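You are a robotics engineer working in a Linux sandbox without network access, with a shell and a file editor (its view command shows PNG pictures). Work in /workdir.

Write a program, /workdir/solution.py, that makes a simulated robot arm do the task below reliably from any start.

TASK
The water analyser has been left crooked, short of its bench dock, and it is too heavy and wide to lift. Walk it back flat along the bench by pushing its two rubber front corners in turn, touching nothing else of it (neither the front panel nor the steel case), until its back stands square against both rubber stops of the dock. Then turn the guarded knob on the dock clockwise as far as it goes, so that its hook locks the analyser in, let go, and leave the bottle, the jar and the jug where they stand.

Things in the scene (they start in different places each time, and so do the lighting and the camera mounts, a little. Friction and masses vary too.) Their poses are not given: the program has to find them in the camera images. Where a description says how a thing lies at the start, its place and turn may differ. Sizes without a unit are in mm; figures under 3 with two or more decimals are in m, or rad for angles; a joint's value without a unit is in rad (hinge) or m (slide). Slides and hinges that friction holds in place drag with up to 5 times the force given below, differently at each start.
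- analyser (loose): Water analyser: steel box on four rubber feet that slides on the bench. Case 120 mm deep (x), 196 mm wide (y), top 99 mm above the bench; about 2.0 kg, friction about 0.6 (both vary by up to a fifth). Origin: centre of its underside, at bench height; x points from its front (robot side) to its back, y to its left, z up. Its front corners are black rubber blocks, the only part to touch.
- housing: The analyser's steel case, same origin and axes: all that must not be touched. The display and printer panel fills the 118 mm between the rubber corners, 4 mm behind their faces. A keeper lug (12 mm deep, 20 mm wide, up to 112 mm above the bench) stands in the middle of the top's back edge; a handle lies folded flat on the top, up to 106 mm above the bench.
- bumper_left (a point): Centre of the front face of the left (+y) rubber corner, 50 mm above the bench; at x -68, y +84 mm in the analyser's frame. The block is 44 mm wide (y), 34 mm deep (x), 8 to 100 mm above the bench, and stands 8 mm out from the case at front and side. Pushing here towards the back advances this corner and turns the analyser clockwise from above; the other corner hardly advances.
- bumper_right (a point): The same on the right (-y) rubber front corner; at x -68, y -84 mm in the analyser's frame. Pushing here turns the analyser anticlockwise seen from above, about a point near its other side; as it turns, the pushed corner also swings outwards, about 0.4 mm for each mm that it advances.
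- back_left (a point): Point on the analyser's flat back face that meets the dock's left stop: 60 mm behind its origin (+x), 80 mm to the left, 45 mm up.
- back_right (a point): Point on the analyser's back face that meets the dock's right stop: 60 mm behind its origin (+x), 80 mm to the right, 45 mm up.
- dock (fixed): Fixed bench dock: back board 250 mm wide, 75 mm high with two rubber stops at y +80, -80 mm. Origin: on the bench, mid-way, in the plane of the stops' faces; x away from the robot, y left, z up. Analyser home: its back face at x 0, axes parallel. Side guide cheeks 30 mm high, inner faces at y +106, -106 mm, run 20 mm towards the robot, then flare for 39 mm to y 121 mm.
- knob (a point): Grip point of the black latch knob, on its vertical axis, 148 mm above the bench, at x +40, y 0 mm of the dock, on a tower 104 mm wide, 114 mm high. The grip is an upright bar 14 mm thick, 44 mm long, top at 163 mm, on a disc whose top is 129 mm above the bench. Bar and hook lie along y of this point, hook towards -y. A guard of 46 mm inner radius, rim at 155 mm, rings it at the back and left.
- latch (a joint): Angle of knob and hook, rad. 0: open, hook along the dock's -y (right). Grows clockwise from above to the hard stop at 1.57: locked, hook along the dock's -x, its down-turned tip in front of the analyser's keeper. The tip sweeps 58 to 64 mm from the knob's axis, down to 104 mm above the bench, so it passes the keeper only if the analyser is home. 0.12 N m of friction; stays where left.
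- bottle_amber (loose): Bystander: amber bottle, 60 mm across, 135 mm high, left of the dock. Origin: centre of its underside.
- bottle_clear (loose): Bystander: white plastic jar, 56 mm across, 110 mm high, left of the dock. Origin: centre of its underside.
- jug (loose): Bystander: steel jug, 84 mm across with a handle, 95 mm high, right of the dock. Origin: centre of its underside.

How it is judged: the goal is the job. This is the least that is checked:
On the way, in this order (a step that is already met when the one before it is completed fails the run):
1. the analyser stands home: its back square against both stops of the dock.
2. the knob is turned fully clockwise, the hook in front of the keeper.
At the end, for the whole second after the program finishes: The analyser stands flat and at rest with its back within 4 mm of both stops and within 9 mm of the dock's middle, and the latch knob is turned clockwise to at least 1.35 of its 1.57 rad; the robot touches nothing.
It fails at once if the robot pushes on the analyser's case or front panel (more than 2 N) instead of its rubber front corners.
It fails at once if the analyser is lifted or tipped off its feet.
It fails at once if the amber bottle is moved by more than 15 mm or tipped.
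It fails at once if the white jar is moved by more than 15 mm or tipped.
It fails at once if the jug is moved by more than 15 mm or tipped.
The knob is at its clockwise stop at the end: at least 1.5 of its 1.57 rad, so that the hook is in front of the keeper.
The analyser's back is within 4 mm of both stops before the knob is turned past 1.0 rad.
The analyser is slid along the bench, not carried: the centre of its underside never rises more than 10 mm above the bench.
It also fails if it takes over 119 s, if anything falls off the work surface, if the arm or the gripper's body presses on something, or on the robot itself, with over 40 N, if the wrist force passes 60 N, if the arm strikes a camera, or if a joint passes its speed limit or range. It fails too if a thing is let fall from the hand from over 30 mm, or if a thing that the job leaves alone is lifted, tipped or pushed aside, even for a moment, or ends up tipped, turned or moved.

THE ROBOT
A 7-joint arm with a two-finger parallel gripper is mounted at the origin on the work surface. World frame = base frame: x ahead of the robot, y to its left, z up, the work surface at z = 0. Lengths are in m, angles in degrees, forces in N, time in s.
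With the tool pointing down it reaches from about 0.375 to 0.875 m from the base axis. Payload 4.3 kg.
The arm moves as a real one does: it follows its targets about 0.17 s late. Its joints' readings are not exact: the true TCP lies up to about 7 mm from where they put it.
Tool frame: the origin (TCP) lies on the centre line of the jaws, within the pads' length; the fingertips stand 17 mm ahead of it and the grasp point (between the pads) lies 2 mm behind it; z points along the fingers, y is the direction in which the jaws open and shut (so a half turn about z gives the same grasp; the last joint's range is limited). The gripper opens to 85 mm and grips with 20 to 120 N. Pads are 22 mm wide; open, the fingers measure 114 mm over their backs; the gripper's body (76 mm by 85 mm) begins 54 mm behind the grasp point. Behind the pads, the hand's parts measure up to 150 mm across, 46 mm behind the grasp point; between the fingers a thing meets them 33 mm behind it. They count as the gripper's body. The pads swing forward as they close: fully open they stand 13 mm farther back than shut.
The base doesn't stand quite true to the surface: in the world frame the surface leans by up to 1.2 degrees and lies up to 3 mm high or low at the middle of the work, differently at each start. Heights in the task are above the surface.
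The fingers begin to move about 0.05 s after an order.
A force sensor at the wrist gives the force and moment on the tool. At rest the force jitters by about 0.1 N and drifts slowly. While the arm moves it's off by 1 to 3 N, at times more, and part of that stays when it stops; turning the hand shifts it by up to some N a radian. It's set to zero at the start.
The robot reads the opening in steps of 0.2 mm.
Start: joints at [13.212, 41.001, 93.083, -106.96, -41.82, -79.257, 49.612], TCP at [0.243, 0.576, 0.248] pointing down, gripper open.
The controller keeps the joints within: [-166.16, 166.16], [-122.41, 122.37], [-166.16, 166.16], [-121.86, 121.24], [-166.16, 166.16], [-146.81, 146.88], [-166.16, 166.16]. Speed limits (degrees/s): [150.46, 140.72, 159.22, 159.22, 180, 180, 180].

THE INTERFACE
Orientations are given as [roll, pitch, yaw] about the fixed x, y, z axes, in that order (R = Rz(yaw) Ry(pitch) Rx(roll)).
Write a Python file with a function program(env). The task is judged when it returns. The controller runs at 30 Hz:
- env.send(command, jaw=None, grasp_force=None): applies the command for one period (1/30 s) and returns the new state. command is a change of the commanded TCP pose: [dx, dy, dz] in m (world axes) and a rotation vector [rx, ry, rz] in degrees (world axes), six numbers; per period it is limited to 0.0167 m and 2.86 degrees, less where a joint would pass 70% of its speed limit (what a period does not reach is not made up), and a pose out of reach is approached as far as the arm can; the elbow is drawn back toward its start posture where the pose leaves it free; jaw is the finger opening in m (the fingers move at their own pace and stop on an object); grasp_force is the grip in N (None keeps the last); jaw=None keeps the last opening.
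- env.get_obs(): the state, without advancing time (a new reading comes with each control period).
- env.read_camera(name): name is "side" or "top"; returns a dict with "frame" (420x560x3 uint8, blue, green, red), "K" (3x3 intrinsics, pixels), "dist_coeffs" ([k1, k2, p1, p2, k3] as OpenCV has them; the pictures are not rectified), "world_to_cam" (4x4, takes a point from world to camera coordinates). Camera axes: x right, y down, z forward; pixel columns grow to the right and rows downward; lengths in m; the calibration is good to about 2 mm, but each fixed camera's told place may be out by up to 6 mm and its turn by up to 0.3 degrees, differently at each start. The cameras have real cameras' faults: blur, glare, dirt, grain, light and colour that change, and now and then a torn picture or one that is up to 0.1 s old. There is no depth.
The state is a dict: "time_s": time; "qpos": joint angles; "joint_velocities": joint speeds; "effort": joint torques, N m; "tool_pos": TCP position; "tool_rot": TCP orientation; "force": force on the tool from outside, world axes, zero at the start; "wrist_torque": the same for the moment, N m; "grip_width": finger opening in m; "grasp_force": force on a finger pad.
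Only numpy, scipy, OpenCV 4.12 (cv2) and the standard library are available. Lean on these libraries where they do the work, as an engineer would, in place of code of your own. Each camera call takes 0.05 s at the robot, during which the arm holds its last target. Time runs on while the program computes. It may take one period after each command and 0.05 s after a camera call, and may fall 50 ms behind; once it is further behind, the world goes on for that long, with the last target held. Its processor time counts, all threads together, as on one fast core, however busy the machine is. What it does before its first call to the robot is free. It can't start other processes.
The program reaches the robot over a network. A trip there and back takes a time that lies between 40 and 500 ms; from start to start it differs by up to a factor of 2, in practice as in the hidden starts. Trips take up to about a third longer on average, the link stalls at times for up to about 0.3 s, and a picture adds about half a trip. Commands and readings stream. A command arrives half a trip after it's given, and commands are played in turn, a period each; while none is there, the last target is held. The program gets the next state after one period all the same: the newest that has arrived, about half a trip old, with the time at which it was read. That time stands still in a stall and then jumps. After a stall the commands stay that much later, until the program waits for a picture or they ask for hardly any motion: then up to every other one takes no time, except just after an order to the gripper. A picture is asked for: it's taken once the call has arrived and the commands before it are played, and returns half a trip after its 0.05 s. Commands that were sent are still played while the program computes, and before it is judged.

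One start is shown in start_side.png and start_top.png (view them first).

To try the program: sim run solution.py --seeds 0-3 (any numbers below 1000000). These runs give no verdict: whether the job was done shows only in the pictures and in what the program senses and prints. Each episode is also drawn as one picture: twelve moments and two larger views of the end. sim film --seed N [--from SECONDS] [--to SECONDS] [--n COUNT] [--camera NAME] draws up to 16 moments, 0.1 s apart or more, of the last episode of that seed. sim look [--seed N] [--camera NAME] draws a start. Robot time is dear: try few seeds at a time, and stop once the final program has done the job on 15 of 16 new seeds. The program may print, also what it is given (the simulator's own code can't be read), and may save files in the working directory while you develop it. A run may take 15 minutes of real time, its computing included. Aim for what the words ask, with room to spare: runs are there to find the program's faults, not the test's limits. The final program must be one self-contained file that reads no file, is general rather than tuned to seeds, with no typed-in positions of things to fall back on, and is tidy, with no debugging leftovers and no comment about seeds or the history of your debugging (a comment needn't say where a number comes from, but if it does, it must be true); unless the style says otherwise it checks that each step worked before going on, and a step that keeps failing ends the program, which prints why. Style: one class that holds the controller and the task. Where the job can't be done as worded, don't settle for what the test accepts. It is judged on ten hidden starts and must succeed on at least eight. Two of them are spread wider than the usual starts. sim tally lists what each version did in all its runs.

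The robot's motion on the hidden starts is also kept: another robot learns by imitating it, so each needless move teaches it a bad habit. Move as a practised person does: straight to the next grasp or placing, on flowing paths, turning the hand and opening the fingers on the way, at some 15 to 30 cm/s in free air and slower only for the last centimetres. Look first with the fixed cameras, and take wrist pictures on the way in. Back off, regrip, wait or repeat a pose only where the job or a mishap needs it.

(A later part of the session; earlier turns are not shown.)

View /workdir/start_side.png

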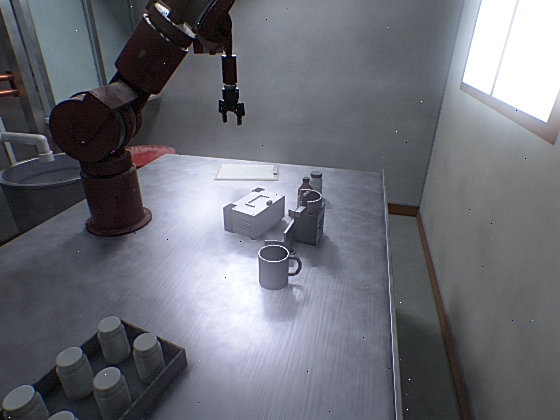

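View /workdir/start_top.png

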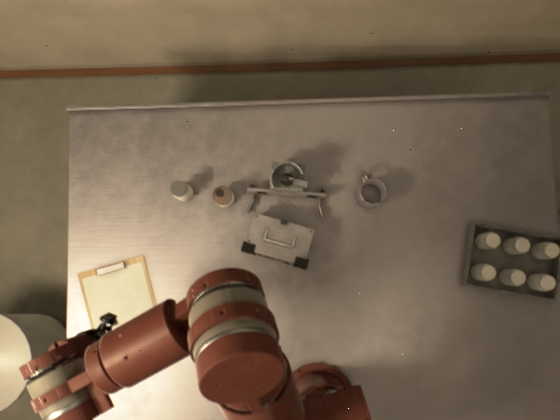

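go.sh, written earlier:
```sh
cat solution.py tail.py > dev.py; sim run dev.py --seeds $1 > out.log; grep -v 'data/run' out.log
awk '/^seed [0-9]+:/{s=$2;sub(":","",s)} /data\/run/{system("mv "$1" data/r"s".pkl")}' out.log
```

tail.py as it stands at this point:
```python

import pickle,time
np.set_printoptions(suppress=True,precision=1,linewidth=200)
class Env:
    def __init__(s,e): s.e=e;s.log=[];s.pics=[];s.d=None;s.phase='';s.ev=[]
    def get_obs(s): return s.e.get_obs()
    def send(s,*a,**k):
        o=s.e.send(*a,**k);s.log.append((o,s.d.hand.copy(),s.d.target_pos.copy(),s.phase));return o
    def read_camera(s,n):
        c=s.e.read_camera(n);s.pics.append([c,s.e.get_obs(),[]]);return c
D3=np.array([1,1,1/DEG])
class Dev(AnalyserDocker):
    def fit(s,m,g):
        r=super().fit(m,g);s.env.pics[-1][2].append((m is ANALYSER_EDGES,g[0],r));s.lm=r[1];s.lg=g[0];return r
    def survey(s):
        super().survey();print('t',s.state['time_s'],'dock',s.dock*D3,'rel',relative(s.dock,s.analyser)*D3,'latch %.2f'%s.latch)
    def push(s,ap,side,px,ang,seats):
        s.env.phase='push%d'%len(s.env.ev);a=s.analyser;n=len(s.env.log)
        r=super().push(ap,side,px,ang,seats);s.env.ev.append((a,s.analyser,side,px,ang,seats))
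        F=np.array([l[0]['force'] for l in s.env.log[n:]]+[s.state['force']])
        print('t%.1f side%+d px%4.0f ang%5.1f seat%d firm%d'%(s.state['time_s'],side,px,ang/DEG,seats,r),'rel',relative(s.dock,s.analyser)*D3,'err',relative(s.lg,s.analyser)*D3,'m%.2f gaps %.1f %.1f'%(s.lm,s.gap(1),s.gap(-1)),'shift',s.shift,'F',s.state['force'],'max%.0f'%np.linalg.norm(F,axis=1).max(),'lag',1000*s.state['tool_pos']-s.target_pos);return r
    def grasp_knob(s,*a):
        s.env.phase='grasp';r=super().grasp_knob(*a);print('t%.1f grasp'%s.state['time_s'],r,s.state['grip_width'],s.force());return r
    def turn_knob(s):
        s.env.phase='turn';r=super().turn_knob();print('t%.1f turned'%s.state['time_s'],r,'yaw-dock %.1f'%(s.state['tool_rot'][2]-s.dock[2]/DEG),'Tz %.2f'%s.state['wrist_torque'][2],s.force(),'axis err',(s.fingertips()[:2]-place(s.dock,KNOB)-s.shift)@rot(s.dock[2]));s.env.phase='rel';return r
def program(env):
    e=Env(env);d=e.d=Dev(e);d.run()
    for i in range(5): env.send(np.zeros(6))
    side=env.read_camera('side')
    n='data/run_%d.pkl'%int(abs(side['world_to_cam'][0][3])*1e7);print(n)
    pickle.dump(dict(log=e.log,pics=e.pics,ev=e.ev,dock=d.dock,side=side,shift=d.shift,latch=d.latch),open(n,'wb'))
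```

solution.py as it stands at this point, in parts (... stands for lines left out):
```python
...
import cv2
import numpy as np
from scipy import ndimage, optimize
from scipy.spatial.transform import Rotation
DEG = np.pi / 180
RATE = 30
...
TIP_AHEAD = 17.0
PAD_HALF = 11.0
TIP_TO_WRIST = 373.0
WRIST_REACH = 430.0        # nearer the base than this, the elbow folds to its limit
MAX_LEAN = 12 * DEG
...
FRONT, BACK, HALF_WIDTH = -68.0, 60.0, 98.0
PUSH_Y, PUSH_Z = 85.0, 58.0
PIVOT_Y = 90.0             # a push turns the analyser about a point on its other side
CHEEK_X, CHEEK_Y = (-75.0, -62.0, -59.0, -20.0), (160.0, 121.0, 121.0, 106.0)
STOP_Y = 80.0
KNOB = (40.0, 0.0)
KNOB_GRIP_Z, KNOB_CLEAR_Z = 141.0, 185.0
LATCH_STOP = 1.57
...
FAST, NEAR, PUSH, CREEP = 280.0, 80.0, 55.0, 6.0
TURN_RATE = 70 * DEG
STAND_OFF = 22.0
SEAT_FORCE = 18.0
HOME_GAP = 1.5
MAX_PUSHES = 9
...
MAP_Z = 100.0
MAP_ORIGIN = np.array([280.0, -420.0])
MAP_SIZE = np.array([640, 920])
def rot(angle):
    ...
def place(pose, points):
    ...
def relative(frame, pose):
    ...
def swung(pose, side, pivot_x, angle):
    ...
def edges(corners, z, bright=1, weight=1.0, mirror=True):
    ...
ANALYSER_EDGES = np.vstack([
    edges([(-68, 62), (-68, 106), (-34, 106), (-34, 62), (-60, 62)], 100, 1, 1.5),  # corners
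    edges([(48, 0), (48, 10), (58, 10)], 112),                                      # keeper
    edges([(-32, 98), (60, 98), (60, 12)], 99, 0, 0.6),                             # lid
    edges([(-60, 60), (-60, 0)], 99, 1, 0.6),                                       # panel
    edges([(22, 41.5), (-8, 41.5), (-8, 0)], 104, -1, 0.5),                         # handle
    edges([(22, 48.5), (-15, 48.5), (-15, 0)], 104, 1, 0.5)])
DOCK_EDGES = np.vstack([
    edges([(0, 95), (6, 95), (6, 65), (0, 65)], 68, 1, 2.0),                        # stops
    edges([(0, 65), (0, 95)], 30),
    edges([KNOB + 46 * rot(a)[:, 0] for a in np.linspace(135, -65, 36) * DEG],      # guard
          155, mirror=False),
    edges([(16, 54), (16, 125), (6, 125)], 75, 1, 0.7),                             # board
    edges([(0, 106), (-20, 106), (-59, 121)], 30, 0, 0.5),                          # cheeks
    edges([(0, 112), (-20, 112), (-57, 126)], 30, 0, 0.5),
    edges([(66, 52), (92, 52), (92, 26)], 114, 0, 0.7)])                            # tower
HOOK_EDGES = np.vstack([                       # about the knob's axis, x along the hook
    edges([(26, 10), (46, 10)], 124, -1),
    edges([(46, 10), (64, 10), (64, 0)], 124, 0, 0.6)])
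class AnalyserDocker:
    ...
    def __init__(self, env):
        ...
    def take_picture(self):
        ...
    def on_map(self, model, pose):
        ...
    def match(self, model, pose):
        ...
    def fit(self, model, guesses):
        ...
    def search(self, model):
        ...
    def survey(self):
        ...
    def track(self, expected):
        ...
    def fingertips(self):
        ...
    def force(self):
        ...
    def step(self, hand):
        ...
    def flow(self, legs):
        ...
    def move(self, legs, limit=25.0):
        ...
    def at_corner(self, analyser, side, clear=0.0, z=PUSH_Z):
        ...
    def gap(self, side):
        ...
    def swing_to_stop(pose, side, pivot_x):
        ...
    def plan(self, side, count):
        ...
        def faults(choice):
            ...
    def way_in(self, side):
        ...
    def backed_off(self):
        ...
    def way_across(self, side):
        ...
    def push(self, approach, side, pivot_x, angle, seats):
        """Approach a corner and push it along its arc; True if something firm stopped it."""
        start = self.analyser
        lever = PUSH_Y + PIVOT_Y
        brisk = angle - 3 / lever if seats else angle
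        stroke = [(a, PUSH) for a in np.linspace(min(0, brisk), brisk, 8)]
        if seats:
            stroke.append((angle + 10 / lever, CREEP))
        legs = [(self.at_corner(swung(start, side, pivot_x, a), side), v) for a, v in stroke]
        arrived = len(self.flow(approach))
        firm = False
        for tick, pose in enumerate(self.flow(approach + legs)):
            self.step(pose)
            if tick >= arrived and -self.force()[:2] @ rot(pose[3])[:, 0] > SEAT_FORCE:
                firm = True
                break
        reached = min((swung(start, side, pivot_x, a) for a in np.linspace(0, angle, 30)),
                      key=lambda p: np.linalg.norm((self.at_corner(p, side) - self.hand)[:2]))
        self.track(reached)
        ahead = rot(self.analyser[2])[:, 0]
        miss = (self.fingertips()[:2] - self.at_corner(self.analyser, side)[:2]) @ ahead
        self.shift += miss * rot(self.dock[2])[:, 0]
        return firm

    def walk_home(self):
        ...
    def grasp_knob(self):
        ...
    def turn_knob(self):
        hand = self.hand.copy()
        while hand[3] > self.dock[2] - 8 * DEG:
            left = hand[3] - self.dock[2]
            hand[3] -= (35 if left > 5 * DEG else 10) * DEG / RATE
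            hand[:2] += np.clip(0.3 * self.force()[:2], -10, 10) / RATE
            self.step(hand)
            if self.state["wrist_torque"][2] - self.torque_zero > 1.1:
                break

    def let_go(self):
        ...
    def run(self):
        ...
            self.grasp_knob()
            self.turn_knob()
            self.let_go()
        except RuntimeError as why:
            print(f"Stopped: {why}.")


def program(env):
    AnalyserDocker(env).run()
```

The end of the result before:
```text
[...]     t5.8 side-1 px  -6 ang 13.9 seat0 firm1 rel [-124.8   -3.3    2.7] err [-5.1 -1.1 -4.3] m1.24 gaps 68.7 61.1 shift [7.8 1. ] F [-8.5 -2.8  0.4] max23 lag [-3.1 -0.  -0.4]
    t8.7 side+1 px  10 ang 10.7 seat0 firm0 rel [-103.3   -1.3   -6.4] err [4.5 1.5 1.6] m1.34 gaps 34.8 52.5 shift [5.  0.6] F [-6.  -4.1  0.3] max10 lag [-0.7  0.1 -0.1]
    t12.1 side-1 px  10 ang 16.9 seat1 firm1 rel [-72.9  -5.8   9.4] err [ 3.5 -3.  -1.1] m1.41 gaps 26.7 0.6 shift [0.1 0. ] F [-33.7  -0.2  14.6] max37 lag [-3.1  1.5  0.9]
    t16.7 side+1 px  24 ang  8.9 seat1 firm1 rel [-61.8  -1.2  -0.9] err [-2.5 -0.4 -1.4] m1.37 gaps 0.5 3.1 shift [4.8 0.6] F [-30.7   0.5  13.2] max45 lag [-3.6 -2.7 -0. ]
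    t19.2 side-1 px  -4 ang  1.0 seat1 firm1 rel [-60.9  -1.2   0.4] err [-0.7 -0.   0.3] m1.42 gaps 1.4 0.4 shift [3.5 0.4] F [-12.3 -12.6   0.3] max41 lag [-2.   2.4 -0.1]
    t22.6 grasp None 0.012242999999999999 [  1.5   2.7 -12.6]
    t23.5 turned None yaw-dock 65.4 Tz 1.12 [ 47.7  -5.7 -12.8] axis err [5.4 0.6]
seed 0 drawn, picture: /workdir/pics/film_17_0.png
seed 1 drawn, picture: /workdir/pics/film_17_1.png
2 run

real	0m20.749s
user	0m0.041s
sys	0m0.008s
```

```bash
cd /workdir; cat > lg.py <<'E'
import pickle,sys,numpy as np
np.set_printoptions(suppress=True,precision=1,linewidth=200,floatmode='fixed',sign=' ')
d=pickle.load(open(f'data/r{sys.argv[1]}.pkl','rb'))
for ph in sys.argv[2].split(','):
  L=[l for l in d['log'] if l[3]==ph][-int(sys.argv[3]):][::int(sys.argv[4])];print(ph)
  for o,h,t,p in L: print('%.2f'%o['time_s'],t,'%.1f'%np.degrees(h[3]),'|',o['tool_pos']*1000,'%.1f'%o['tool_rot'][2],'F',o['force'],'T %.2f %.2f %.2f'%tuple(o['wrist_torque']),'g %.1f %.0f'%(o['grip_width']*1000,o['grasp_force']),o['qpos'].astype(int) if len(sys.argv)>5 else '')
E
python3 lg.py 1 push0,push2,push3 40 2; python3 lg.py 1 grasp,turn 40 2;python3 lg.py 0 grasp,turn 40 3
```

View /workdir/pics/film_17_1.png

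```text
Traceback (most recent call last):
  File "/workdir/lg.py", line 3, in <module>
    d=pickle.load(open(f'data/r{sys.argv[1]}.pkl','rb'))
                  ~~~~^^^^^^^^^^^^^^^^^^^^^^^^^^^^^^^^^
FileNotFoundError: [Errno 2] No such file or directory: 'data/r1.pkl'
Traceback (most recent call last):
  File "/workdir/lg.py", line 3, in <module>
    d=pickle.load(open(f'data/r{sys.argv[1]}.pkl','rb'))
                  ~~~~^^^^^^^^^^^^^^^^^^^^^^^^^^^^^^^^^
FileNotFoundError: [Errno 2] No such file or directory: 'data/r1.pkl'
Traceback (most recent call last):
  File "/workdir/lg.py", line 3, in <module>
    d=pickle.load(open(f'data/r{sys.argv[1]}.pkl','rb'))
                  ~~~~^^^^^^^^^^^^^^^^^^^^^^^^^^^^^^^^^
FileNotFoundError: [Errno 2] No such file or directory: 'data/r0.pkl'
```

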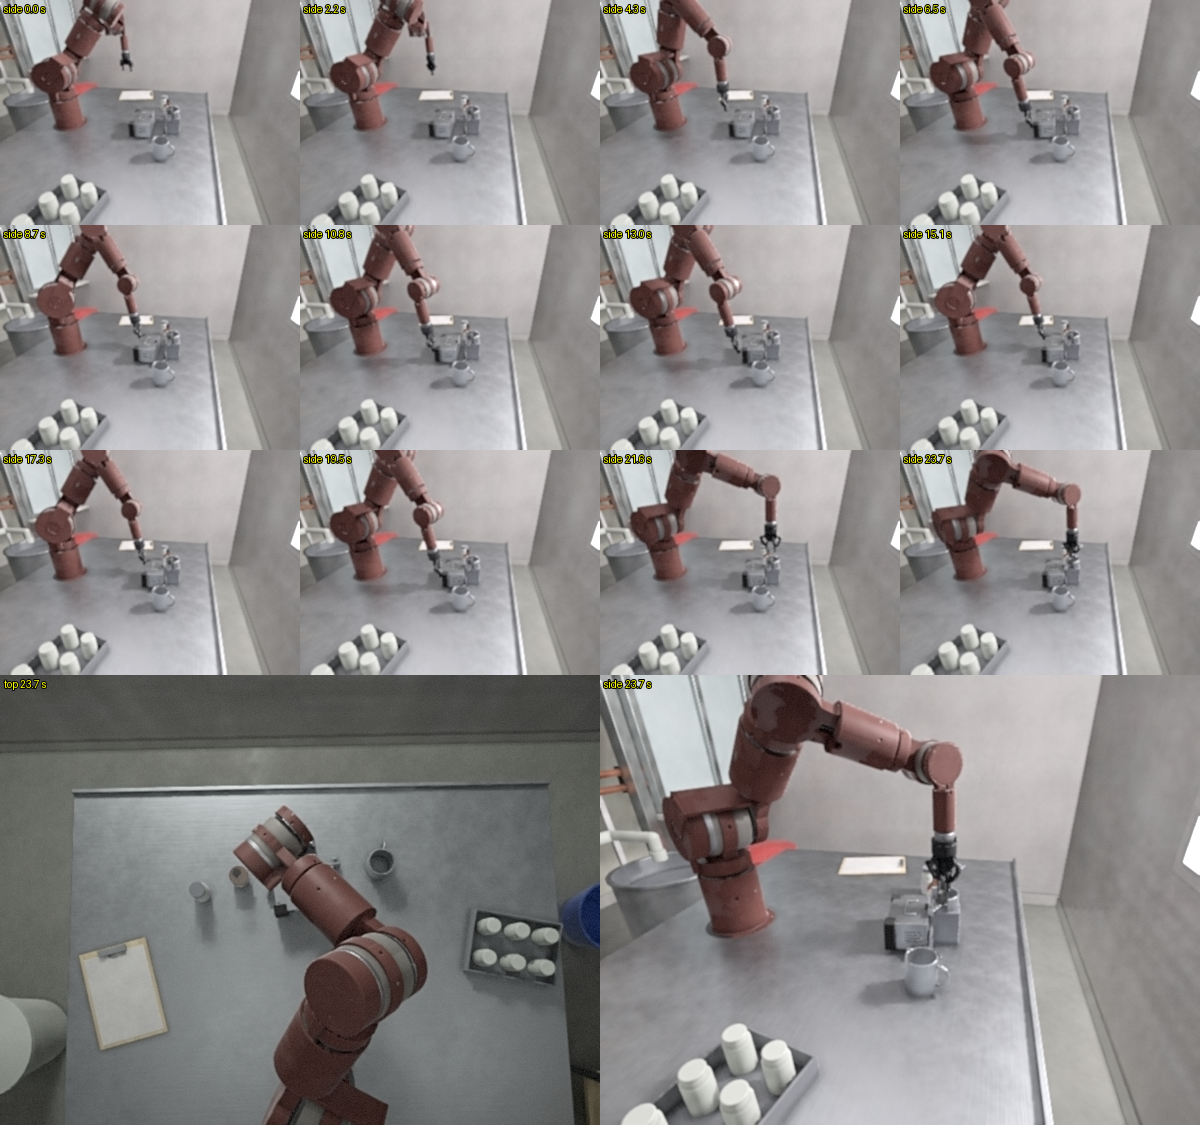

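```bash
cd /workdir; python3 - <<'E'
s=open('tail.py').read()
s=s[:s.index('def program')]+'''def program(env):
    e=Env(env);d=e.d=Dev(e);side=None
    try:
        d.run()
        side=env.read_camera('side')
    finally:
        pickle.dump(dict(log=e.log,pics=e.pics,ev=e.ev,dock=d.dock,side=side,shift=d.shift,latch=d.latch),open(e.name,'wb'))
'''
s=s.replace("c=s.e.read_camera(n);","c=s.e.read_camera(n)\n        if not s.pics: s.name='data/run_%d.pkl'%int(abs(c['world_to_cam'][0][3])*1e7);print(s.name)\n        ")
open('tail.py','w').write(s)
s=open('solution.py').read()
s=s.replace('''        firm = False
''','''        firm, pressed = False, 0
''').replace('''            if tick >= arrived and -self.force()[:2] @ rot(pose[3])[:, 0] > SEAT_FORCE:
''','''            pressed = pressed + 1 if -self.force()[:2] @ rot(pose[3])[:, 0] > SEAT_FORCE else 0
            if tick >= arrived and pressed > 2:
''').replace("[(a, PUSH) for a in np.linspace(min(0, brisk), brisk, 8)]","[(min(0,brisk)-6/lever, NEAR), (min(2/lever,brisk), 25)]+[(a, PUSH) for a in np.linspace(min(2/lever, brisk), brisk, 8)]")
s=s.replace("        self.track(reached)","        for _ in range(6): self.step(self.hand)\n        self.track(reached)")
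s=s.replace("(35 if left","(12 if left").replace("0.0, 60.0\n","0.0, 40.0\n").replace('''self.torque_zero > 1.1:''','''self.torque_zero > 1.1 or np.linalg.norm(self.force())>45:''')
open('solution.py','w').write(s)
E
sh go.sh 0-1;python3 lg.py 1 push0,push2,push3 50 2; python3 lg.py 1 grasp 40 2;python3 lg.py 1 turn 400 5; python3 lg.py 0 turn 400 5
```

```text
seed 0: stopped at 19.15 s: the force at the wrist passed 60 N (19.15 s, 0.75 s of it while the program computed)
  peaks (forces smoothed over 0.04 s; joint_speed as a share of its limit): {'wrist_N': 60.04, 'joint_speed': 0.67}
  printed:
    t 0.8583 dock [622.  -48.1  -8.8] rel [-120.5    9.4    8.6] latch 0.00
    t7.1 side+1 px  -6 ang 23.8 seat1 firm1 rel [-81.6   9.4 -14.5] err [0.7 5.  0.7] m1.42 gaps 3.5 43.6 shift [-0.7  0.1] F [-45.5  24.2  19.5] max55 lag [-2.7  0.5 -0.3]
    t9.6 side-1 px  24 ang 14.5 seat1 firm1 rel [-71.3   5.2  -6. ] err [0.8 0.6 2.1] m1.23 gaps 3.3 19.9 shift [-3.8  0.6] F [-3.1  0.8 -4.2] max58 lag [ 1.   2.3 -0.7]
    t13.4 side+1 px  -3 ang  0.5 seat1 firm1 rel [-69.9   5.3  -6. ] err [0.7 0.3 0.4] m1.43 gaps 1.8 18.6 shift [-1.5  0.2] F [-41.9   3.2  39.5] max58 lag [-3.9 -0.4 -0.4]
    t15.8 side-1 px  32 ang  6.2 seat1 firm1 rel [-63.3   6.   -1.3] err [0.6 3.3 0.9] m1.26 gaps 1.5 5.2 shift [-1.6  0.3] F [-4.8  0.9 -2. ] max58 lag [ 2.2  3.5 -0.5]
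seed 1: ran (36.11 s, 0.82 s of it while the program computed)
  peaks (forces smoothed over 0.04 s; joint_speed as a share of its limit): {'wrist_N': 55.28, 'joint_speed': 0.51}
  printed:
    t 0.95 dock [665.9  49.1   7.2] rel [-134.9   -3.2   -2.6] latch 0.16
    t6.1 side-1 px  -6 ang 13.9 seat0 firm1 rel [-120.    -2.4    5.5] err [-0.9 -0.8 -2. ] m1.39 gaps 68.0 52.5 shift [0.5 0.1] F [-10.8  -0.8   3.1] max38 lag [-3.3 -1.1 -1.5]
    t12.5 side+1 px  28 ang 21.8 seat1 firm0 rel [-90.3   5.5 -20.2] err [-5.2 -0.9 -3.9] m1.38 gaps 6.4 61.5 shift [8.9 1.1] F [-8.8 -2.2  3.8] max17 lag [-0.8 -0.3  0.1]
    t15.4 side-1 px  -5 ang 19.8 seat1 firm1 rel [-73.8   0.6  -7.9] err [-0.2 -1.6  1.3] m1.39 gaps 3.4 25.4 shift [5.9 0.7] F [-8.5 -4.5 -4.3] max21 lag [-2.2 -0.9 -1.8]
    t19.3 side+1 px   9 ang  0.3 seat1 firm1 rel [-72.4   0.3  -7.9] err [ 1.  -0.2  0.3] m1.34 gaps 2.0 23.9 shift [7.  0.9] F [-43.9  -2.3  28.1] max52 lag [-4.5 -1.7 -0.5]
    t21.9 side-1 px -11 ang  7.8 seat1 firm1 rel [-61.1   0.5   0.1] err [2.7 0.  2.5] m1.35 gaps 1.2 1.0 shift [1.1 0.1] F [-4.9  0.  -3.6] max56 lag [-0.   2.4  0.2]
    t25.4 grasp None 0.013196999999999999 [ 39.4   3.3 -18.9]
    t33.0 turned None yaw-dock -2.5 Tz 0.69 [-13.   -6.7  26.5] axis err [ 18.7 -14.3]
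seed 0 drawn, picture: /workdir/pics/film_19_0.png
seed 1 drawn, picture: /workdir/pics/film_19_1.png
2 run
push0
4.09 [431.1 -40.6 127.5] 4.7 | [ 455.3   43.0  168.0] 12.8 F [-0.4 -0.1 -0.3] T -0.01 0.01 -0.00 g 0.0 0 
4.17 [431.8 -46.0 115.7] 4.7 | [ 449.8   23.1  164.4] 10.7 F [-0.9  0.2  0.0] T 0.00 0.01 -0.00 g 0.0 0 
4.21 [432.5 -51.4 103.8] 4.7 | [ 446.6   12.3  162.4] 9.5 F [-0.3 -0.3 -0.2] T -0.01 0.02 -0.00 g 0.0 0 
4.29 [433.5 -56.5  92.4] 4.6 | [440.3  -8.1 157.5] 7.2 F [-0.7 -0.2  0.7] T -0.03 0.04 0.00 g 0.0 0 
4.36 [435.1 -60.4  83.1] 4.5 | [436.7 -21.9 152.1] 5.8 F [-0.3 -0.8  1.3] T -0.04 0.06 0.01 g 0.0 0 
4.42 [438.1 -62.4  77.5] 4.3 | [434.8 -32.5 144.3] 5.0 F [-1.2 -1.5  1.3] T -0.05 0.05 -0.01 g 0.0 0 
4.50 [442.3 -62.4  75.3] 3.8 | [434.2 -40.8 132.8] 4.6 F [-0.9 -0.0  1.1] T -0.03 0.03 -0.01 g 0.0 0 
4.56 [446.9 -61.6  75.0] 3.4 | [434.3 -45.2 122.5] 4.6 F [-0.5 -0.4  0.7] T -0.02 0.03 -0.01 g 0.0 0 
4.64 [450.9 -61.0  75.0] 3.2 | [434.8 -49.8 107.1] 4.7 F [-0.1 -0.1  0.1] T 0.00 0.02 0.01 g 0.0 0 
4.70 [453.9 -60.9  74.9] 3.3 | [435.2 -53.0  96.9] 4.7 F [-0.5 -0.6 -1.0] T -0.01 0.02 -0.00 g 0.0 0 
4.77 [455.9 -61.2  74.9] 3.6 | [436.0 -56.5  87.3] 4.6 F [-0.9 -0.2 -0.5] T -0.01 0.04 -0.00 g 0.0 0 
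4.83 [457.4 -61.7  74.9] 4.1 | [437.9 -58.9  80.6] 4.3 F [-1.1 -0.2 -0.3] T -0.02 0.04 -0.01 g 0.0 0 
4.89 [459.0 -62.3  74.9] 4.6 | [440.6 -59.9  77.4] 4.0 F [-1.1 -0.2 -0.7] T -0.02 0.04 -0.01 g 0.0 0 
4.96 [460.9 -62.9  74.9] 5.3 | [444.6 -60.2  76.1] 3.6 F [-1.4 -0.4 -0.5] T 0.01 0.04 -0.00 g 0.0 0 
5.01 [463.4 -63.8  74.9] 6.1 | [447.6 -60.4  76.2] 3.4 F [-1.0  0.1  0.2] T 0.00 0.03 -0.00 g 0.0 0 
5.11 [466.4 -64.7  74.9] 7.1 | [452.2 -60.6  76.5] 3.5 F [-0.8  0.3  0.2] T 0.00 0.04 0.00 g 0.0 0 
5.17 [469.7 -65.7  74.9] 8.2 | [454.1 -60.9  76.6] 3.8 F [-1.0  0.4  0.2] T 0.01 0.05 0.01 g 0.0 0 
5.22 [473.1 -66.7  74.8] 9.3 | [455.4 -61.6  76.7] 4.1 F [-0.9  0.7 -0.1] T 0.01 0.06 0.00 g 0.0 0 
5.26 [476.6 -67.5  74.8] 10.4 | [456.3 -62.4  76.7] 4.3 F [-1.2  0.5 -0.5] T 0.00 0.07 -0.01 g 0.0 0 
5.36 [480.0 -68.4  74.8] 11.5 | [459.0 -63.9  76.6] 5.1 F [-1.1 -0.4 -0.0] T -0.01 0.08 0.00 g 0.0 0 
5.43 [483.4 -69.1  74.8] 12.6 | [461.5 -64.3  76.1] 6.0 F [-14.6  -3.1   7.1] T -0.51 2.42 -0.06 g 0.0 7 
5.49 [486.9 -69.8  74.7] 13.7 | [462.9 -64.8  75.7] 6.8 F [-22.1  -1.5  19.9] T -0.27 3.41 0.00 g -0.0 11 
5.56 [490.4 -70.5  74.7] 14.8 | [465.2 -65.7  75.3] 7.8 F [-17.0  -1.9  11.8] T -0.33 2.77 -0.00 g 0.0 8 
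5.64 [490.4 -70.5  74.7] 14.8 | [469.7 -67.2  74.8] 9.1 F [-19.1  -1.6  17.2] T -0.25 2.98 0.02 g 0.0 10 
5.68 [490.4 -70.5  74.7] 14.8 | [471.6 -67.9  74.5] 9.8 F [-23.0  -1.8  23.1] T -0.27 3.41 0.05 g 0.0 11 
push2
13.39 [ 482.7   60.5   74.8] -12.7 | [ 506.7  143.4   74.4] -12.0 F [-1.5  1.2 -0.5] T 0.06 0.14 0.00 g 0.0 0 
13.44 [ 478.5   42.3   74.8] -12.7 | [ 502.8  139.4   74.8] -11.8 F [-2.0  0.9 -0.6] T 0.09 0.15 0.01 g 0.0 0 
13.53 [ 474.5   24.2   74.9] -12.8 | [ 497.4  128.0   75.4] -11.7 F [-1.3  1.0 -0.9] T 0.09 0.14 0.00 g 0.0 0 
13.58 [ 471.0    7.3   74.9] -12.9 | [ 494.2  116.7   75.6] -11.7 F [-2.1  0.9  0.0] T 0.09 0.14 0.01 g 0.0 0 
13.64 [469.5  -5.7  74.9] -13.1 | [ 491.2  103.1   75.7] -11.7 F [-1.0  0.8 -0.7] T 0.06 0.13 -0.00 g 0.0 0 
13.70 [471.0 -13.1  74.9] -13.6 | [ 488.7   88.0   75.9] -11.9 F [-1.4  0.1 -1.2] T 0.04 0.13 -0.01 g 0.0 0 
13.78 [474.6 -15.8  74.9] -14.0 | [ 485.5   67.4   76.3] -12.1 F [-0.6 -0.0  0.2] T 0.03 0.09 0.00 g 0.0 0 
13.85 [478.5 -16.5  74.8] -14.4 | [ 481.0   46.1   76.5] -12.3 F [-0.6  0.7 -1.1] T 0.02 0.11 0.00 g 0.0 0 
13.92 [481.4 -17.2  74.8] -14.3 | [ 477.0   27.6   76.7] -12.6 F [-1.5 -0.1  0.2] T 0.01 0.12 -0.01 g 0.0 0 
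13.98 [483.2 -18.1  74.8] -14.0 | [ 474.2   10.9   76.8] -13.0 F [-1.5 -0.2  0.4] T -0.04 0.11 -0.01 g 0.0 0 
14.06 [484.5 -19.1  74.8] -13.5 | [473.2  -3.9  76.9] -13.6 F [-1.1 -0.7 -0.0] T -0.05 0.08 -0.00 g 0.0 0 
14.10 [485.9 -20.1  74.8] -13.0 | [473.1  -9.7  76.9] -13.9 F [-1.3 -1.1  0.0] T -0.08 0.09 -0.02 g 0.0 0 
14.18 [487.5 -21.3  74.8] -12.4 | [473.3 -14.1  76.7] -14.2 F [-1.3 -0.3  0.5] T -0.03 0.11 -0.01 g 0.0 0 
14.26 [489.6 -22.9  74.8] -11.5 | [476.3 -15.0  76.2] -14.2 F [-1.5 -0.1  0.5] T 0.03 0.08 -0.00 g 0.0 0 
14.32 [492.2 -24.7  74.7] -10.6 | [478.3 -15.8  75.6] -14.1 F [-1.3  0.4 -0.1] T 0.03 0.09 -0.01 g 0.0 0 
14.38 [495.0 -26.7  74.7] -9.5 | [479.4 -16.6  74.9] -13.8 F [-1.6 -0.0  0.0] T 0.01 0.10 -0.01 g 0.0 0 
14.42 [498.0 -28.7  74.7] -8.4 | [480.1 -16.8  74.5] -13.5 F [-1.5  0.4 -0.5] T 0.02 0.11 -0.00 g 0.0 0 
14.53 [501.0 -30.6  74.7] -7.3 | [483.3 -18.1  74.6] -12.6 F [-1.6  0.8 -0.0] T 0.04 0.11 -0.00 g 0.0 0 
14.57 [504.1 -32.5  74.6] -6.2 | [485.4 -19.5  74.8] -12.2 F [-1.9  1.5  0.1] T 0.18 0.30 0.01 g -0.0 1 
14.66 [507.3 -34.3  74.6] -5.0 | [488.3 -21.8  74.6] -11.3 F [-10.3   1.8   1.0] T 0.33 1.78 -0.03 g -0.0 5 
14.72 [510.5 -36.0  74.6] -3.9 | [490.9 -23.5  74.4] -10.6 F [-16.6  -2.2   3.6] T -0.45 2.84 -0.24 g 0.0 7 
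14.78 [513.8 -37.7  74.6] -2.8 | [493.6 -25.4  74.2] -9.8 F [-20.0  -5.8   3.7] T -1.15 3.52 -0.44 g 0.0 9 
14.85 [517.1 -39.3  74.6] -1.7 | [497.3 -28.4  74.1] -8.6 F [-19.3  -6.9   2.9] T -1.37 3.38 -0.48 g 0.0 8 
14.93 [517.1 -39.3  74.6] -1.7 | [501.2 -31.0  73.9] -7.5 F [-16.6  -7.4   0.5] T -1.35 2.95 -0.46 g 0.0 7 
14.98 [517.1 -39.3  74.6] -1.7 | [503.7 -32.7  73.7] -6.5 F [-16.0  -6.3   2.6] T -1.12 2.83 -0.40 g 0.0 7 
push3
17.24 [ 516.1  126.6   74.6] -0.4 | [ 511.3  122.7   75.9] 0.8 F [-0.9 -0.7 -0.3] T -0.04 0.12 -0.02 g 0.0 0 
17.28 [ 516.5  126.8   74.6] -0.5 | [ 512.5  123.3   75.7] 0.6 F [-0.8  0.2 -0.0] T 0.03 0.14 0.00 g 0.0 0 
17.37 [ 516.8  126.9   74.6] -0.6 | [ 514.4  124.2   75.0] 0.2 F [-0.7 -0.1 -0.7] T 0.01 0.14 0.00 g 0.0 0 
17.44 [ 517.2  127.1   74.6] -0.7 | [ 515.5  124.4   74.6] -0.0 F [-1.0  0.1 -0.1] T 0.01 0.14 -0.00 g 0.0 0 
17.52 [ 517.6  127.3   74.6] -0.9 | [ 516.0  124.4   74.5] -0.1 F [-0.9 -0.1 -0.2] T -0.00 0.14 -0.01 g 0.0 0 
17.57 [ 517.9  127.5   74.6] -1.0 | [ 516.1  124.6   74.6] -0.2 F [-1.2  0.0 -0.1] T -0.01 0.15 -0.02 g 0.0 0 
17.62 [ 518.3  127.6   74.6] -1.1 | [ 516.1  125.1   74.8] -0.2 F [-1.3  0.2 -0.3] T 0.00 0.15 -0.01 g 0.0 0 
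17.70 [ 518.7  127.8   74.6] -1.2 | [ 516.3  126.2   74.9] -0.4 F [-1.1  0.5 -0.5] T -0.01 0.15 -0.01 g 0.0 0 
17.77 [ 519.0  128.0   74.6] -1.3 | [ 516.6  127.0   75.1] -0.5 F [-1.4  0.4 -0.0] T 0.01 0.15 0.00 g 0.0 0 
17.84 [ 519.4  128.1   74.6] -1.5 | [ 517.1  127.6   75.2] -0.7 F [-1.0  0.6  0.1] T 0.01 0.14 0.00 g 0.0 0 
17.90 [ 519.7  128.3   74.6] -1.6 | [ 517.6  127.7   75.2] -0.8 F [-1.2  0.3 -0.1] T 0.00 0.20 -0.01 g 0.0 0 
17.97 [ 520.1  128.5   74.6] -1.7 | [ 517.8  127.6   75.1] -0.9 F [-3.5  0.7  0.9] T 0.08 0.54 0.02 g -0.0 1 
18.05 [ 520.5  128.7   74.6] -1.8 | [ 518.0  127.7   74.9] -1.1 F [-5.6  0.6  3.8] T 0.06 0.78 0.01 g -0.0 2 
18.09 [ 520.8  128.8   74.6] -1.9 | [ 518.1  127.8   74.9] -1.2 F [-7.0 -0.4  5.5] T -0.08 0.97 -0.03 g -0.0 3 
18.18 [ 521.2  129.0   74.6] -2.0 | [ 518.2  127.9   74.8] -1.4 F [-9.3 -1.7  8.2] T -0.31 1.26 -0.10 g 0.0 4 
18.25 [ 521.6  129.2   74.6] -2.2 | [ 518.3  128.0   74.7] -1.5 F [-11.1  -2.6  10.3] T -0.47 1.53 -0.15 g 0.0 5 
18.31 [ 521.9  129.4   74.6] -2.3 | [ 518.3  128.0   74.7] -1.7 F [-12.6  -3.5  11.7] T -0.62 1.71 -0.19 g 0.0 6 
18.38 [ 522.3  129.5   74.6] -2.4 | [ 518.4  128.2   74.6] -1.9 F [-13.9  -3.7  10.5] T -0.72 1.96 -0.23 g 0.0 6 
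18.44 [ 522.7  129.7   74.6] -2.5 | [ 518.5  128.3   74.5] -2.1 F [-14.7  -4.8  11.8] T -0.93 2.05 -0.29 g 0.0 7 
18.51 [ 523.0  129.9   74.6] -2.6 | [ 518.5  128.5   74.4] -2.3 F [-16.1  -4.7  10.9] T -0.89 2.32 -0.28 g 0.0 7 
18.56 [ 523.4  130.0   74.6] -2.7 | [ 518.6  128.5   74.3] -2.4 F [-17.9  -5.1  13.0] T -0.94 2.56 -0.29 g 0.0 8 
18.64 [ 523.8  130.2   74.6] -2.9 | [ 518.8  128.5   74.3] -2.5 F [-20.6  -3.5  15.5] T -0.68 3.02 -0.23 g 0.0 10 
18.71 [ 524.1  130.4   74.6] -3.0 | [ 518.9  128.5   74.3] -2.7 F [-22.9  -2.9  17.0] T -0.52 3.36 -0.19 g -0.0 11 
18.77 [ 524.1  130.4   74.6] -3.0 | [ 519.0  128.5   74.3] -2.8 F [-25.6  -1.2  18.2] T -0.26 3.78 -0.14 g -0.0 12 
18.82 [ 524.1  130.4   74.6] -3.0 | [ 519.1  128.4   74.2] -2.9 F [-27.5   0.3  19.4] T 0.03 4.12 -0.07 g -0.0 13 
grasp
24.05 [ 706.7   54.2  193.0] 88.1 | [ 661.1   30.2  208.2] 69.9 F [-0.2  0.5 -0.1] T -0.03 0.02 0.00 g 35.9 0 
24.13 [ 706.7   54.2  189.3] 88.1 | [ 674.4   37.7  206.6] 75.7 F [-0.7  0.7  0.6] T -0.02 -0.00 0.01 g 35.9 0 
24.17 [ 706.7   54.2  185.6] 88.1 | [ 679.6   40.7  205.9] 77.9 F [ 0.1  0.5  0.7] T -0.00 -0.01 -0.00 g 35.9 0 
24.22 [ 706.7   54.2  182.0] 88.1 | [ 687.1   45.2  204.9] 80.8 F [ 0.1  0.7  0.8] T 0.00 -0.02 0.00 g 35.9 0 
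24.32 [ 706.7   54.2  178.3] 88.1 | [ 699.4   53.1  201.2] 85.4 F [ 1.5  0.1  0.3] T 0.03 -0.05 0.00 g 35.9 0 
24.37 [ 706.7   54.2  174.6] 88.1 | [ 702.0   55.0  199.1] 86.4 F [ 1.2  1.0 -0.2] T 0.04 -0.06 -0.01 g 35.9 0 
24.46 [ 706.7   54.2  171.0] 88.1 | [ 705.8   56.1  195.5] 87.5 F [ 0.7  0.6  0.1] T 0.03 -0.01 -0.00 g 35.9 0 
24.51 [ 706.7   54.2  167.3] 88.1 | [ 707.3   55.2  194.0] 87.7 F [ 1.2  0.7  0.1] T 0.02 -0.02 -0.00 g 35.9 0 
24.57 [ 706.7   54.2  163.8] 88.1 | [ 707.8   53.5  191.2] 87.8 F [ 0.5  0.2  0.2] T -0.00 -0.02 -0.01 g 35.9 0 
24.66 [ 706.7   54.2  160.8] 88.1 | [ 706.7   52.2  186.3] 87.9 F [ 0.2  0.7 -0.1] T -0.00 0.00 -0.00 g 35.9 0 
24.73 [ 706.7   54.2  158.9] 88.1 | [ 705.5   52.1  181.7] 88.0 F [ 0.7  0.5  0.1] T 0.01 0.01 -0.01 g 35.9 0 
24.79 [ 706.7   54.2  158.1] 88.1 | [ 704.7   52.4  177.1] 88.0 F [ 0.4  0.4 -0.2] T 0.00 0.02 -0.00 g 35.9 0 
24.85 [ 706.7   54.2  158.0] 88.1 | [ 705.0   52.9  173.2] 88.1 F [ 0.5  0.2  0.5] T 0.02 0.00 0.00 g 35.9 0 
24.93 [ 706.7   54.2  158.0] 88.1 | [ 705.9   53.6  168.5] 88.0 F [ 0.6  0.6 -0.3] T 0.02 -0.01 -0.00 g 35.9 0 
24.96 [ 706.7   54.2  158.0] 88.1 | [ 706.1   53.7  166.6] 88.0 F [ 0.7  0.5 -0.5] T 0.02 -0.01 -0.01 g 35.9 0 
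25.07 [ 706.7   54.2  158.0] 88.1 | [ 706.0   53.8  161.3] 88.1 F [ 0.5  0.2 -0.1] T -0.00 0.00 -0.01 g 35.9 0 
25.12 [ 706.7   54.2  158.0] 88.1 | [ 706.2   54.1  159.5] 88.1 F [ 0.6  0.5  0.1] T 0.01 0.00 -0.00 g 35.9 0 
25.19 [ 706.7   54.2  158.0] 88.1 | [ 706.8   54.8  158.4] 88.1 F [ 0.5  0.3  0.1] T 0.01 0.01 -0.00 g 35.9 0 
25.26 [ 706.7   54.2  158.0] 88.1 | [ 707.9   55.7  158.3] 88.1 F [ 0.6  0.7 -0.1] T 0.02 -0.01 -0.00 g 27.7 0 
25.32 [ 706.7   54.2  158.0] 88.1 | [ 708.4   55.8  158.7] 88.1 F [22.7 -0.1  2.1] T -0.15 -4.09 -0.03 g 19.1 11 
turn
25.38 [ 706.7   54.2  158.0] 88.1 | [ 710.4   56.0  159.4] 88.2 F [  8.2   1.8 -31.7] T 0.42 -0.80 0.44 g 12.9 42 
25.56 [ 707.8   54.3  158.0] 86.1 | [ 710.1   56.1  159.2] 88.2 F [ 22.2   4.1 -14.1] T 0.83 -3.64 0.49 g 12.9 44 
25.73 [ 708.8   54.5  158.0] 84.1 | [ 710.1   56.1  159.2] 88.1 F [ 21.7   2.5 -13.7] T 0.50 -3.50 0.51 g 12.9 44 
25.90 [ 709.9   54.6  158.0] 82.1 | [ 710.3   56.2  159.2] 86.9 F [ 17.9   3.5 -11.6] T 0.63 -2.89 0.65 g 12.9 46 
26.05 [ 710.7   54.7  158.0] 80.1 | [ 710.9   56.2  159.2] 85.2 F [15.3  2.8 -9.3] T 0.64 -2.30 0.58 g 12.9 46 
26.23 [ 711.4   54.8  158.0] 78.1 | [ 711.6   56.2  159.1] 83.2 F [12.2  2.3 -5.8] T 0.46 -1.78 0.53 g 12.9 45 
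26.38 [ 712.0   54.9  158.0] 76.1 | [ 712.2   56.2  159.1] 81.3 F [ 9.8  1.4 -3.7] T 0.34 -1.41 0.50 g 12.9 45 
26.54 [ 712.5   55.0  158.0] 74.1 | [ 712.8   56.1  159.0] 79.4 F [ 8.4  0.6 -3.6] T 0.24 -1.14 0.48 g 12.9 45 
26.72 [ 712.9   55.0  158.0] 72.1 | [ 713.5   56.1  159.0] 77.2 F [ 6.9  0.4 -4.5] T 0.17 -0.91 0.46 g 12.9 45 
26.80 [ 713.2   54.9  158.0] 70.1 | [ 713.8   56.0  159.0] 76.2 F [ 6.4 -0.2 -5.2] T 0.14 -0.83 0.45 g 12.9 44 
27.06 [ 713.6   54.9  158.0] 68.1 | [ 714.6   55.8  159.0] 73.2 F [ 8.2 -0.7 -5.3] T -0.08 -1.12 0.47 g 12.9 44 
27.22 [ 714.0   54.8  158.0] 66.1 | [ 714.9   55.8  159.0] 72.0 F [ 9.2 -1.0 -5.5] T -0.04 -1.30 0.48 g 12.9 44 
27.39 [ 714.4   54.7  158.0] 64.1 | [ 715.3   55.6  159.0] 70.2 F [11.4 -1.3 -9.7] T -0.20 -1.80 0.53 g 12.9 45 
27.56 [ 715.0   54.6  158.0] 62.1 | [ 715.8   55.5  159.0] 68.2 F [12.9 -2.6 -9.3] T -0.36 -2.05 0.55 g 12.9 45 
27.73 [ 715.7   54.5  158.0] 60.1 | [ 716.3   55.3  159.0] 66.2 F [ 13.7  -2.6 -10.1] T -0.41 -2.26 0.57 g 12.9 45 
27.85 [ 716.3   54.3  158.0] 58.1 | [ 716.7   55.2  159.0] 64.7 F [14.6 -3.1 -9.5] T -0.53 -2.44 0.58 g 12.9 45 
28.05 [ 717.1   54.1  158.0] 56.1 | [ 717.2   55.0  159.0] 62.4 F [16.9 -4.6 -6.1] T -0.76 -2.84 0.60 g 12.9 46 
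28.23 [ 717.9   53.8  158.0] 54.1 | [ 717.7   54.8  158.9] 60.3 F [19.1 -5.7 -1.7] T -0.99 -3.25 0.63 g 12.9 47 
28.35 [ 718.9   53.5  158.0] 52.1 | [ 718.0   54.6  158.9] 58.9 F [20.7 -6.8  2.4] T -1.17 -3.59 0.67 g 12.9 48 
28.57 [ 720.0   53.1  158.0] 50.1 | [ 718.5   54.3  158.8] 56.4 F [23.6 -8.6 10.9] T -1.52 -4.26 0.74 g 12.9 49 
28.72 [ 721.2   52.7  158.0] 48.1 | [ 718.9   54.1  158.7] 54.6 F [23.1 -8.7 13.2] T -1.62 -4.16 0.74 g 12.9 50 
28.89 [ 722.3   52.2  158.0] 46.1 | [ 719.6   53.8  158.7] 52.5 F [19.0 -8.2 16.4] T -1.53 -3.38 0.68 g 12.9 49 
29.05 [ 723.2   51.8  158.0] 44.1 | [ 720.2   53.4  158.6] 50.6 F [14.9 -8.0 18.7] T -1.51 -2.54 0.61 g 12.9 48 
29.22 [ 723.8   51.3  158.0] 42.1 | [ 720.8   53.0  158.6] 48.6 F [ 8.2 -7.6 22.5] T -1.40 -1.43 0.53 g 12.9 48 
29.39 [ 724.2   50.9  158.0] 40.1 | [ 721.4   52.6  158.5] 46.5 F [ 2.5 -7.3 26.8] T -1.34 -0.28 0.45 g 12.9 47 
29.52 [ 724.3   50.5  158.0] 38.1 | [ 721.8   52.3  158.5] 45.0 F [-0.4 -7.2 28.7] T -1.32 0.31 0.40 g 12.9 47 
29.73 [ 724.2   50.2  158.0] 36.1 | [ 722.4   51.8  158.5] 42.5 F [-3.3 -7.3 30.2] T -1.33 0.80 0.38 g 12.9 47 
29.89 [ 724.0   49.8  158.0] 34.1 | [ 722.8   51.4  158.5] 40.5 F [-2.2 -7.4 29.5] T -1.36 0.66 0.40 g 12.9 47 
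30.06 [ 723.9   49.4  158.0] 32.1 | [ 723.1   50.9  158.5] 38.5 F [-0.7 -7.5 26.6] T -1.36 0.28 0.42 g 12.9 47 
30.18 [ 723.9   49.0  158.0] 30.1 | [ 723.4   50.6  158.5] 37.0 F [ 0.3 -6.9 22.3] T -1.32 0.05 0.44 g 12.9 46 
30.39 [ 723.9   48.6  158.0] 28.1 | [ 723.7   50.0  158.6] 34.4 F [ 2.4 -6.0 15.3] T -1.22 -0.31 0.45 g 12.9 45 
30.56 [ 724.1   48.3  158.0] 26.1 | [ 724.0   49.5  158.6] 32.4 F [ 3.8 -6.4 10.8] T -1.19 -0.59 0.46 g 12.9 45 
30.72 [ 724.3   47.9  158.0] 24.1 | [ 724.3   49.1  158.7] 30.4 F [ 5.2 -6.2  7.9] T -1.23 -0.89 0.49 g 12.9 45 
30.88 [ 724.5   47.6  158.0] 22.1 | [ 724.5   48.6  158.7] 28.4 F [ 6.8 -7.1  6.4] T -1.33 -1.21 0.49 g 12.9 45 
31.04 [ 724.9   47.2  158.0] 20.1 | [ 724.8   48.1  158.7] 26.5 F [ 8.4 -8.0  6.1] T -1.49 -1.55 0.51 g 12.9 45 
31.23 [ 725.3   46.7  158.0] 18.1 | [ 725.0   47.6  158.7] 24.4 F [10.7 -8.9  7.8] T -1.74 -1.94 0.54 g 12.9 46 
31.39 [ 725.9   46.3  158.0] 16.1 | [ 725.2   47.2  158.7] 22.4 F [ 12.5 -10.0  10.4] T -1.97 -2.30 0.57 g 12.9 46 
31.56 [ 726.5   45.7  158.0] 14.1 | [ 725.4   46.7  158.6] 20.4 F [ 14.6 -11.3  14.7] T -2.22 -2.69 0.60 g 12.9 47 
31.73 [ 727.3   45.1  158.0] 12.1 | [ 725.6   46.2  158.6] 18.5 F [ 15.1 -12.7  18.7] T -2.47 -2.86 0.62 g 12.9 48 
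31.89 [ 728.0   44.5  158.0] 10.4 | [ 725.9   45.7  158.6] 16.5 F [ 11.8 -11.7  18.8] T -2.37 -2.14 0.58 g 12.9 48 
32.06 [ 728.5   43.9  158.0] 8.7 | [ 726.1   45.1  158.5] 14.5 F [  7.5 -12.2  21.8] T -2.40 -1.35 0.56 g 12.9 47 
32.21 [ 728.9   43.2  158.0] 7.1 | [ 726.4   44.6  158.5] 12.7 F [  2.3 -11.7  24.6] T -2.30 -0.44 0.52 g 12.9 47 
32.39 [ 728.9   42.6  158.0] 5.4 | [ 726.6   44.1  158.4] 10.8 F [ -3.0 -10.8  28.2] T -2.20 0.68 0.50 g 12.9 47 
32.56 [ 728.7   42.1  158.0] 3.7 | [ 726.8   43.6  158.4] 9.2 F [ -7.1 -10.5  30.8] T -2.09 1.42 0.47 g 12.9 47 
32.73 [ 728.3   41.5  158.0] 2.1 | [ 726.9   43.1  158.4] 7.5 F [-9.2 -9.8 32.5] T -1.97 1.80 0.46 g 12.9 47 
32.88 [ 727.8   41.0  158.0] 0.4 | [ 727.0   42.6  158.4] 5.9 F [-10.0  -8.9  30.3] T -1.83 1.97 0.45 g 12.9 47 
turn
```

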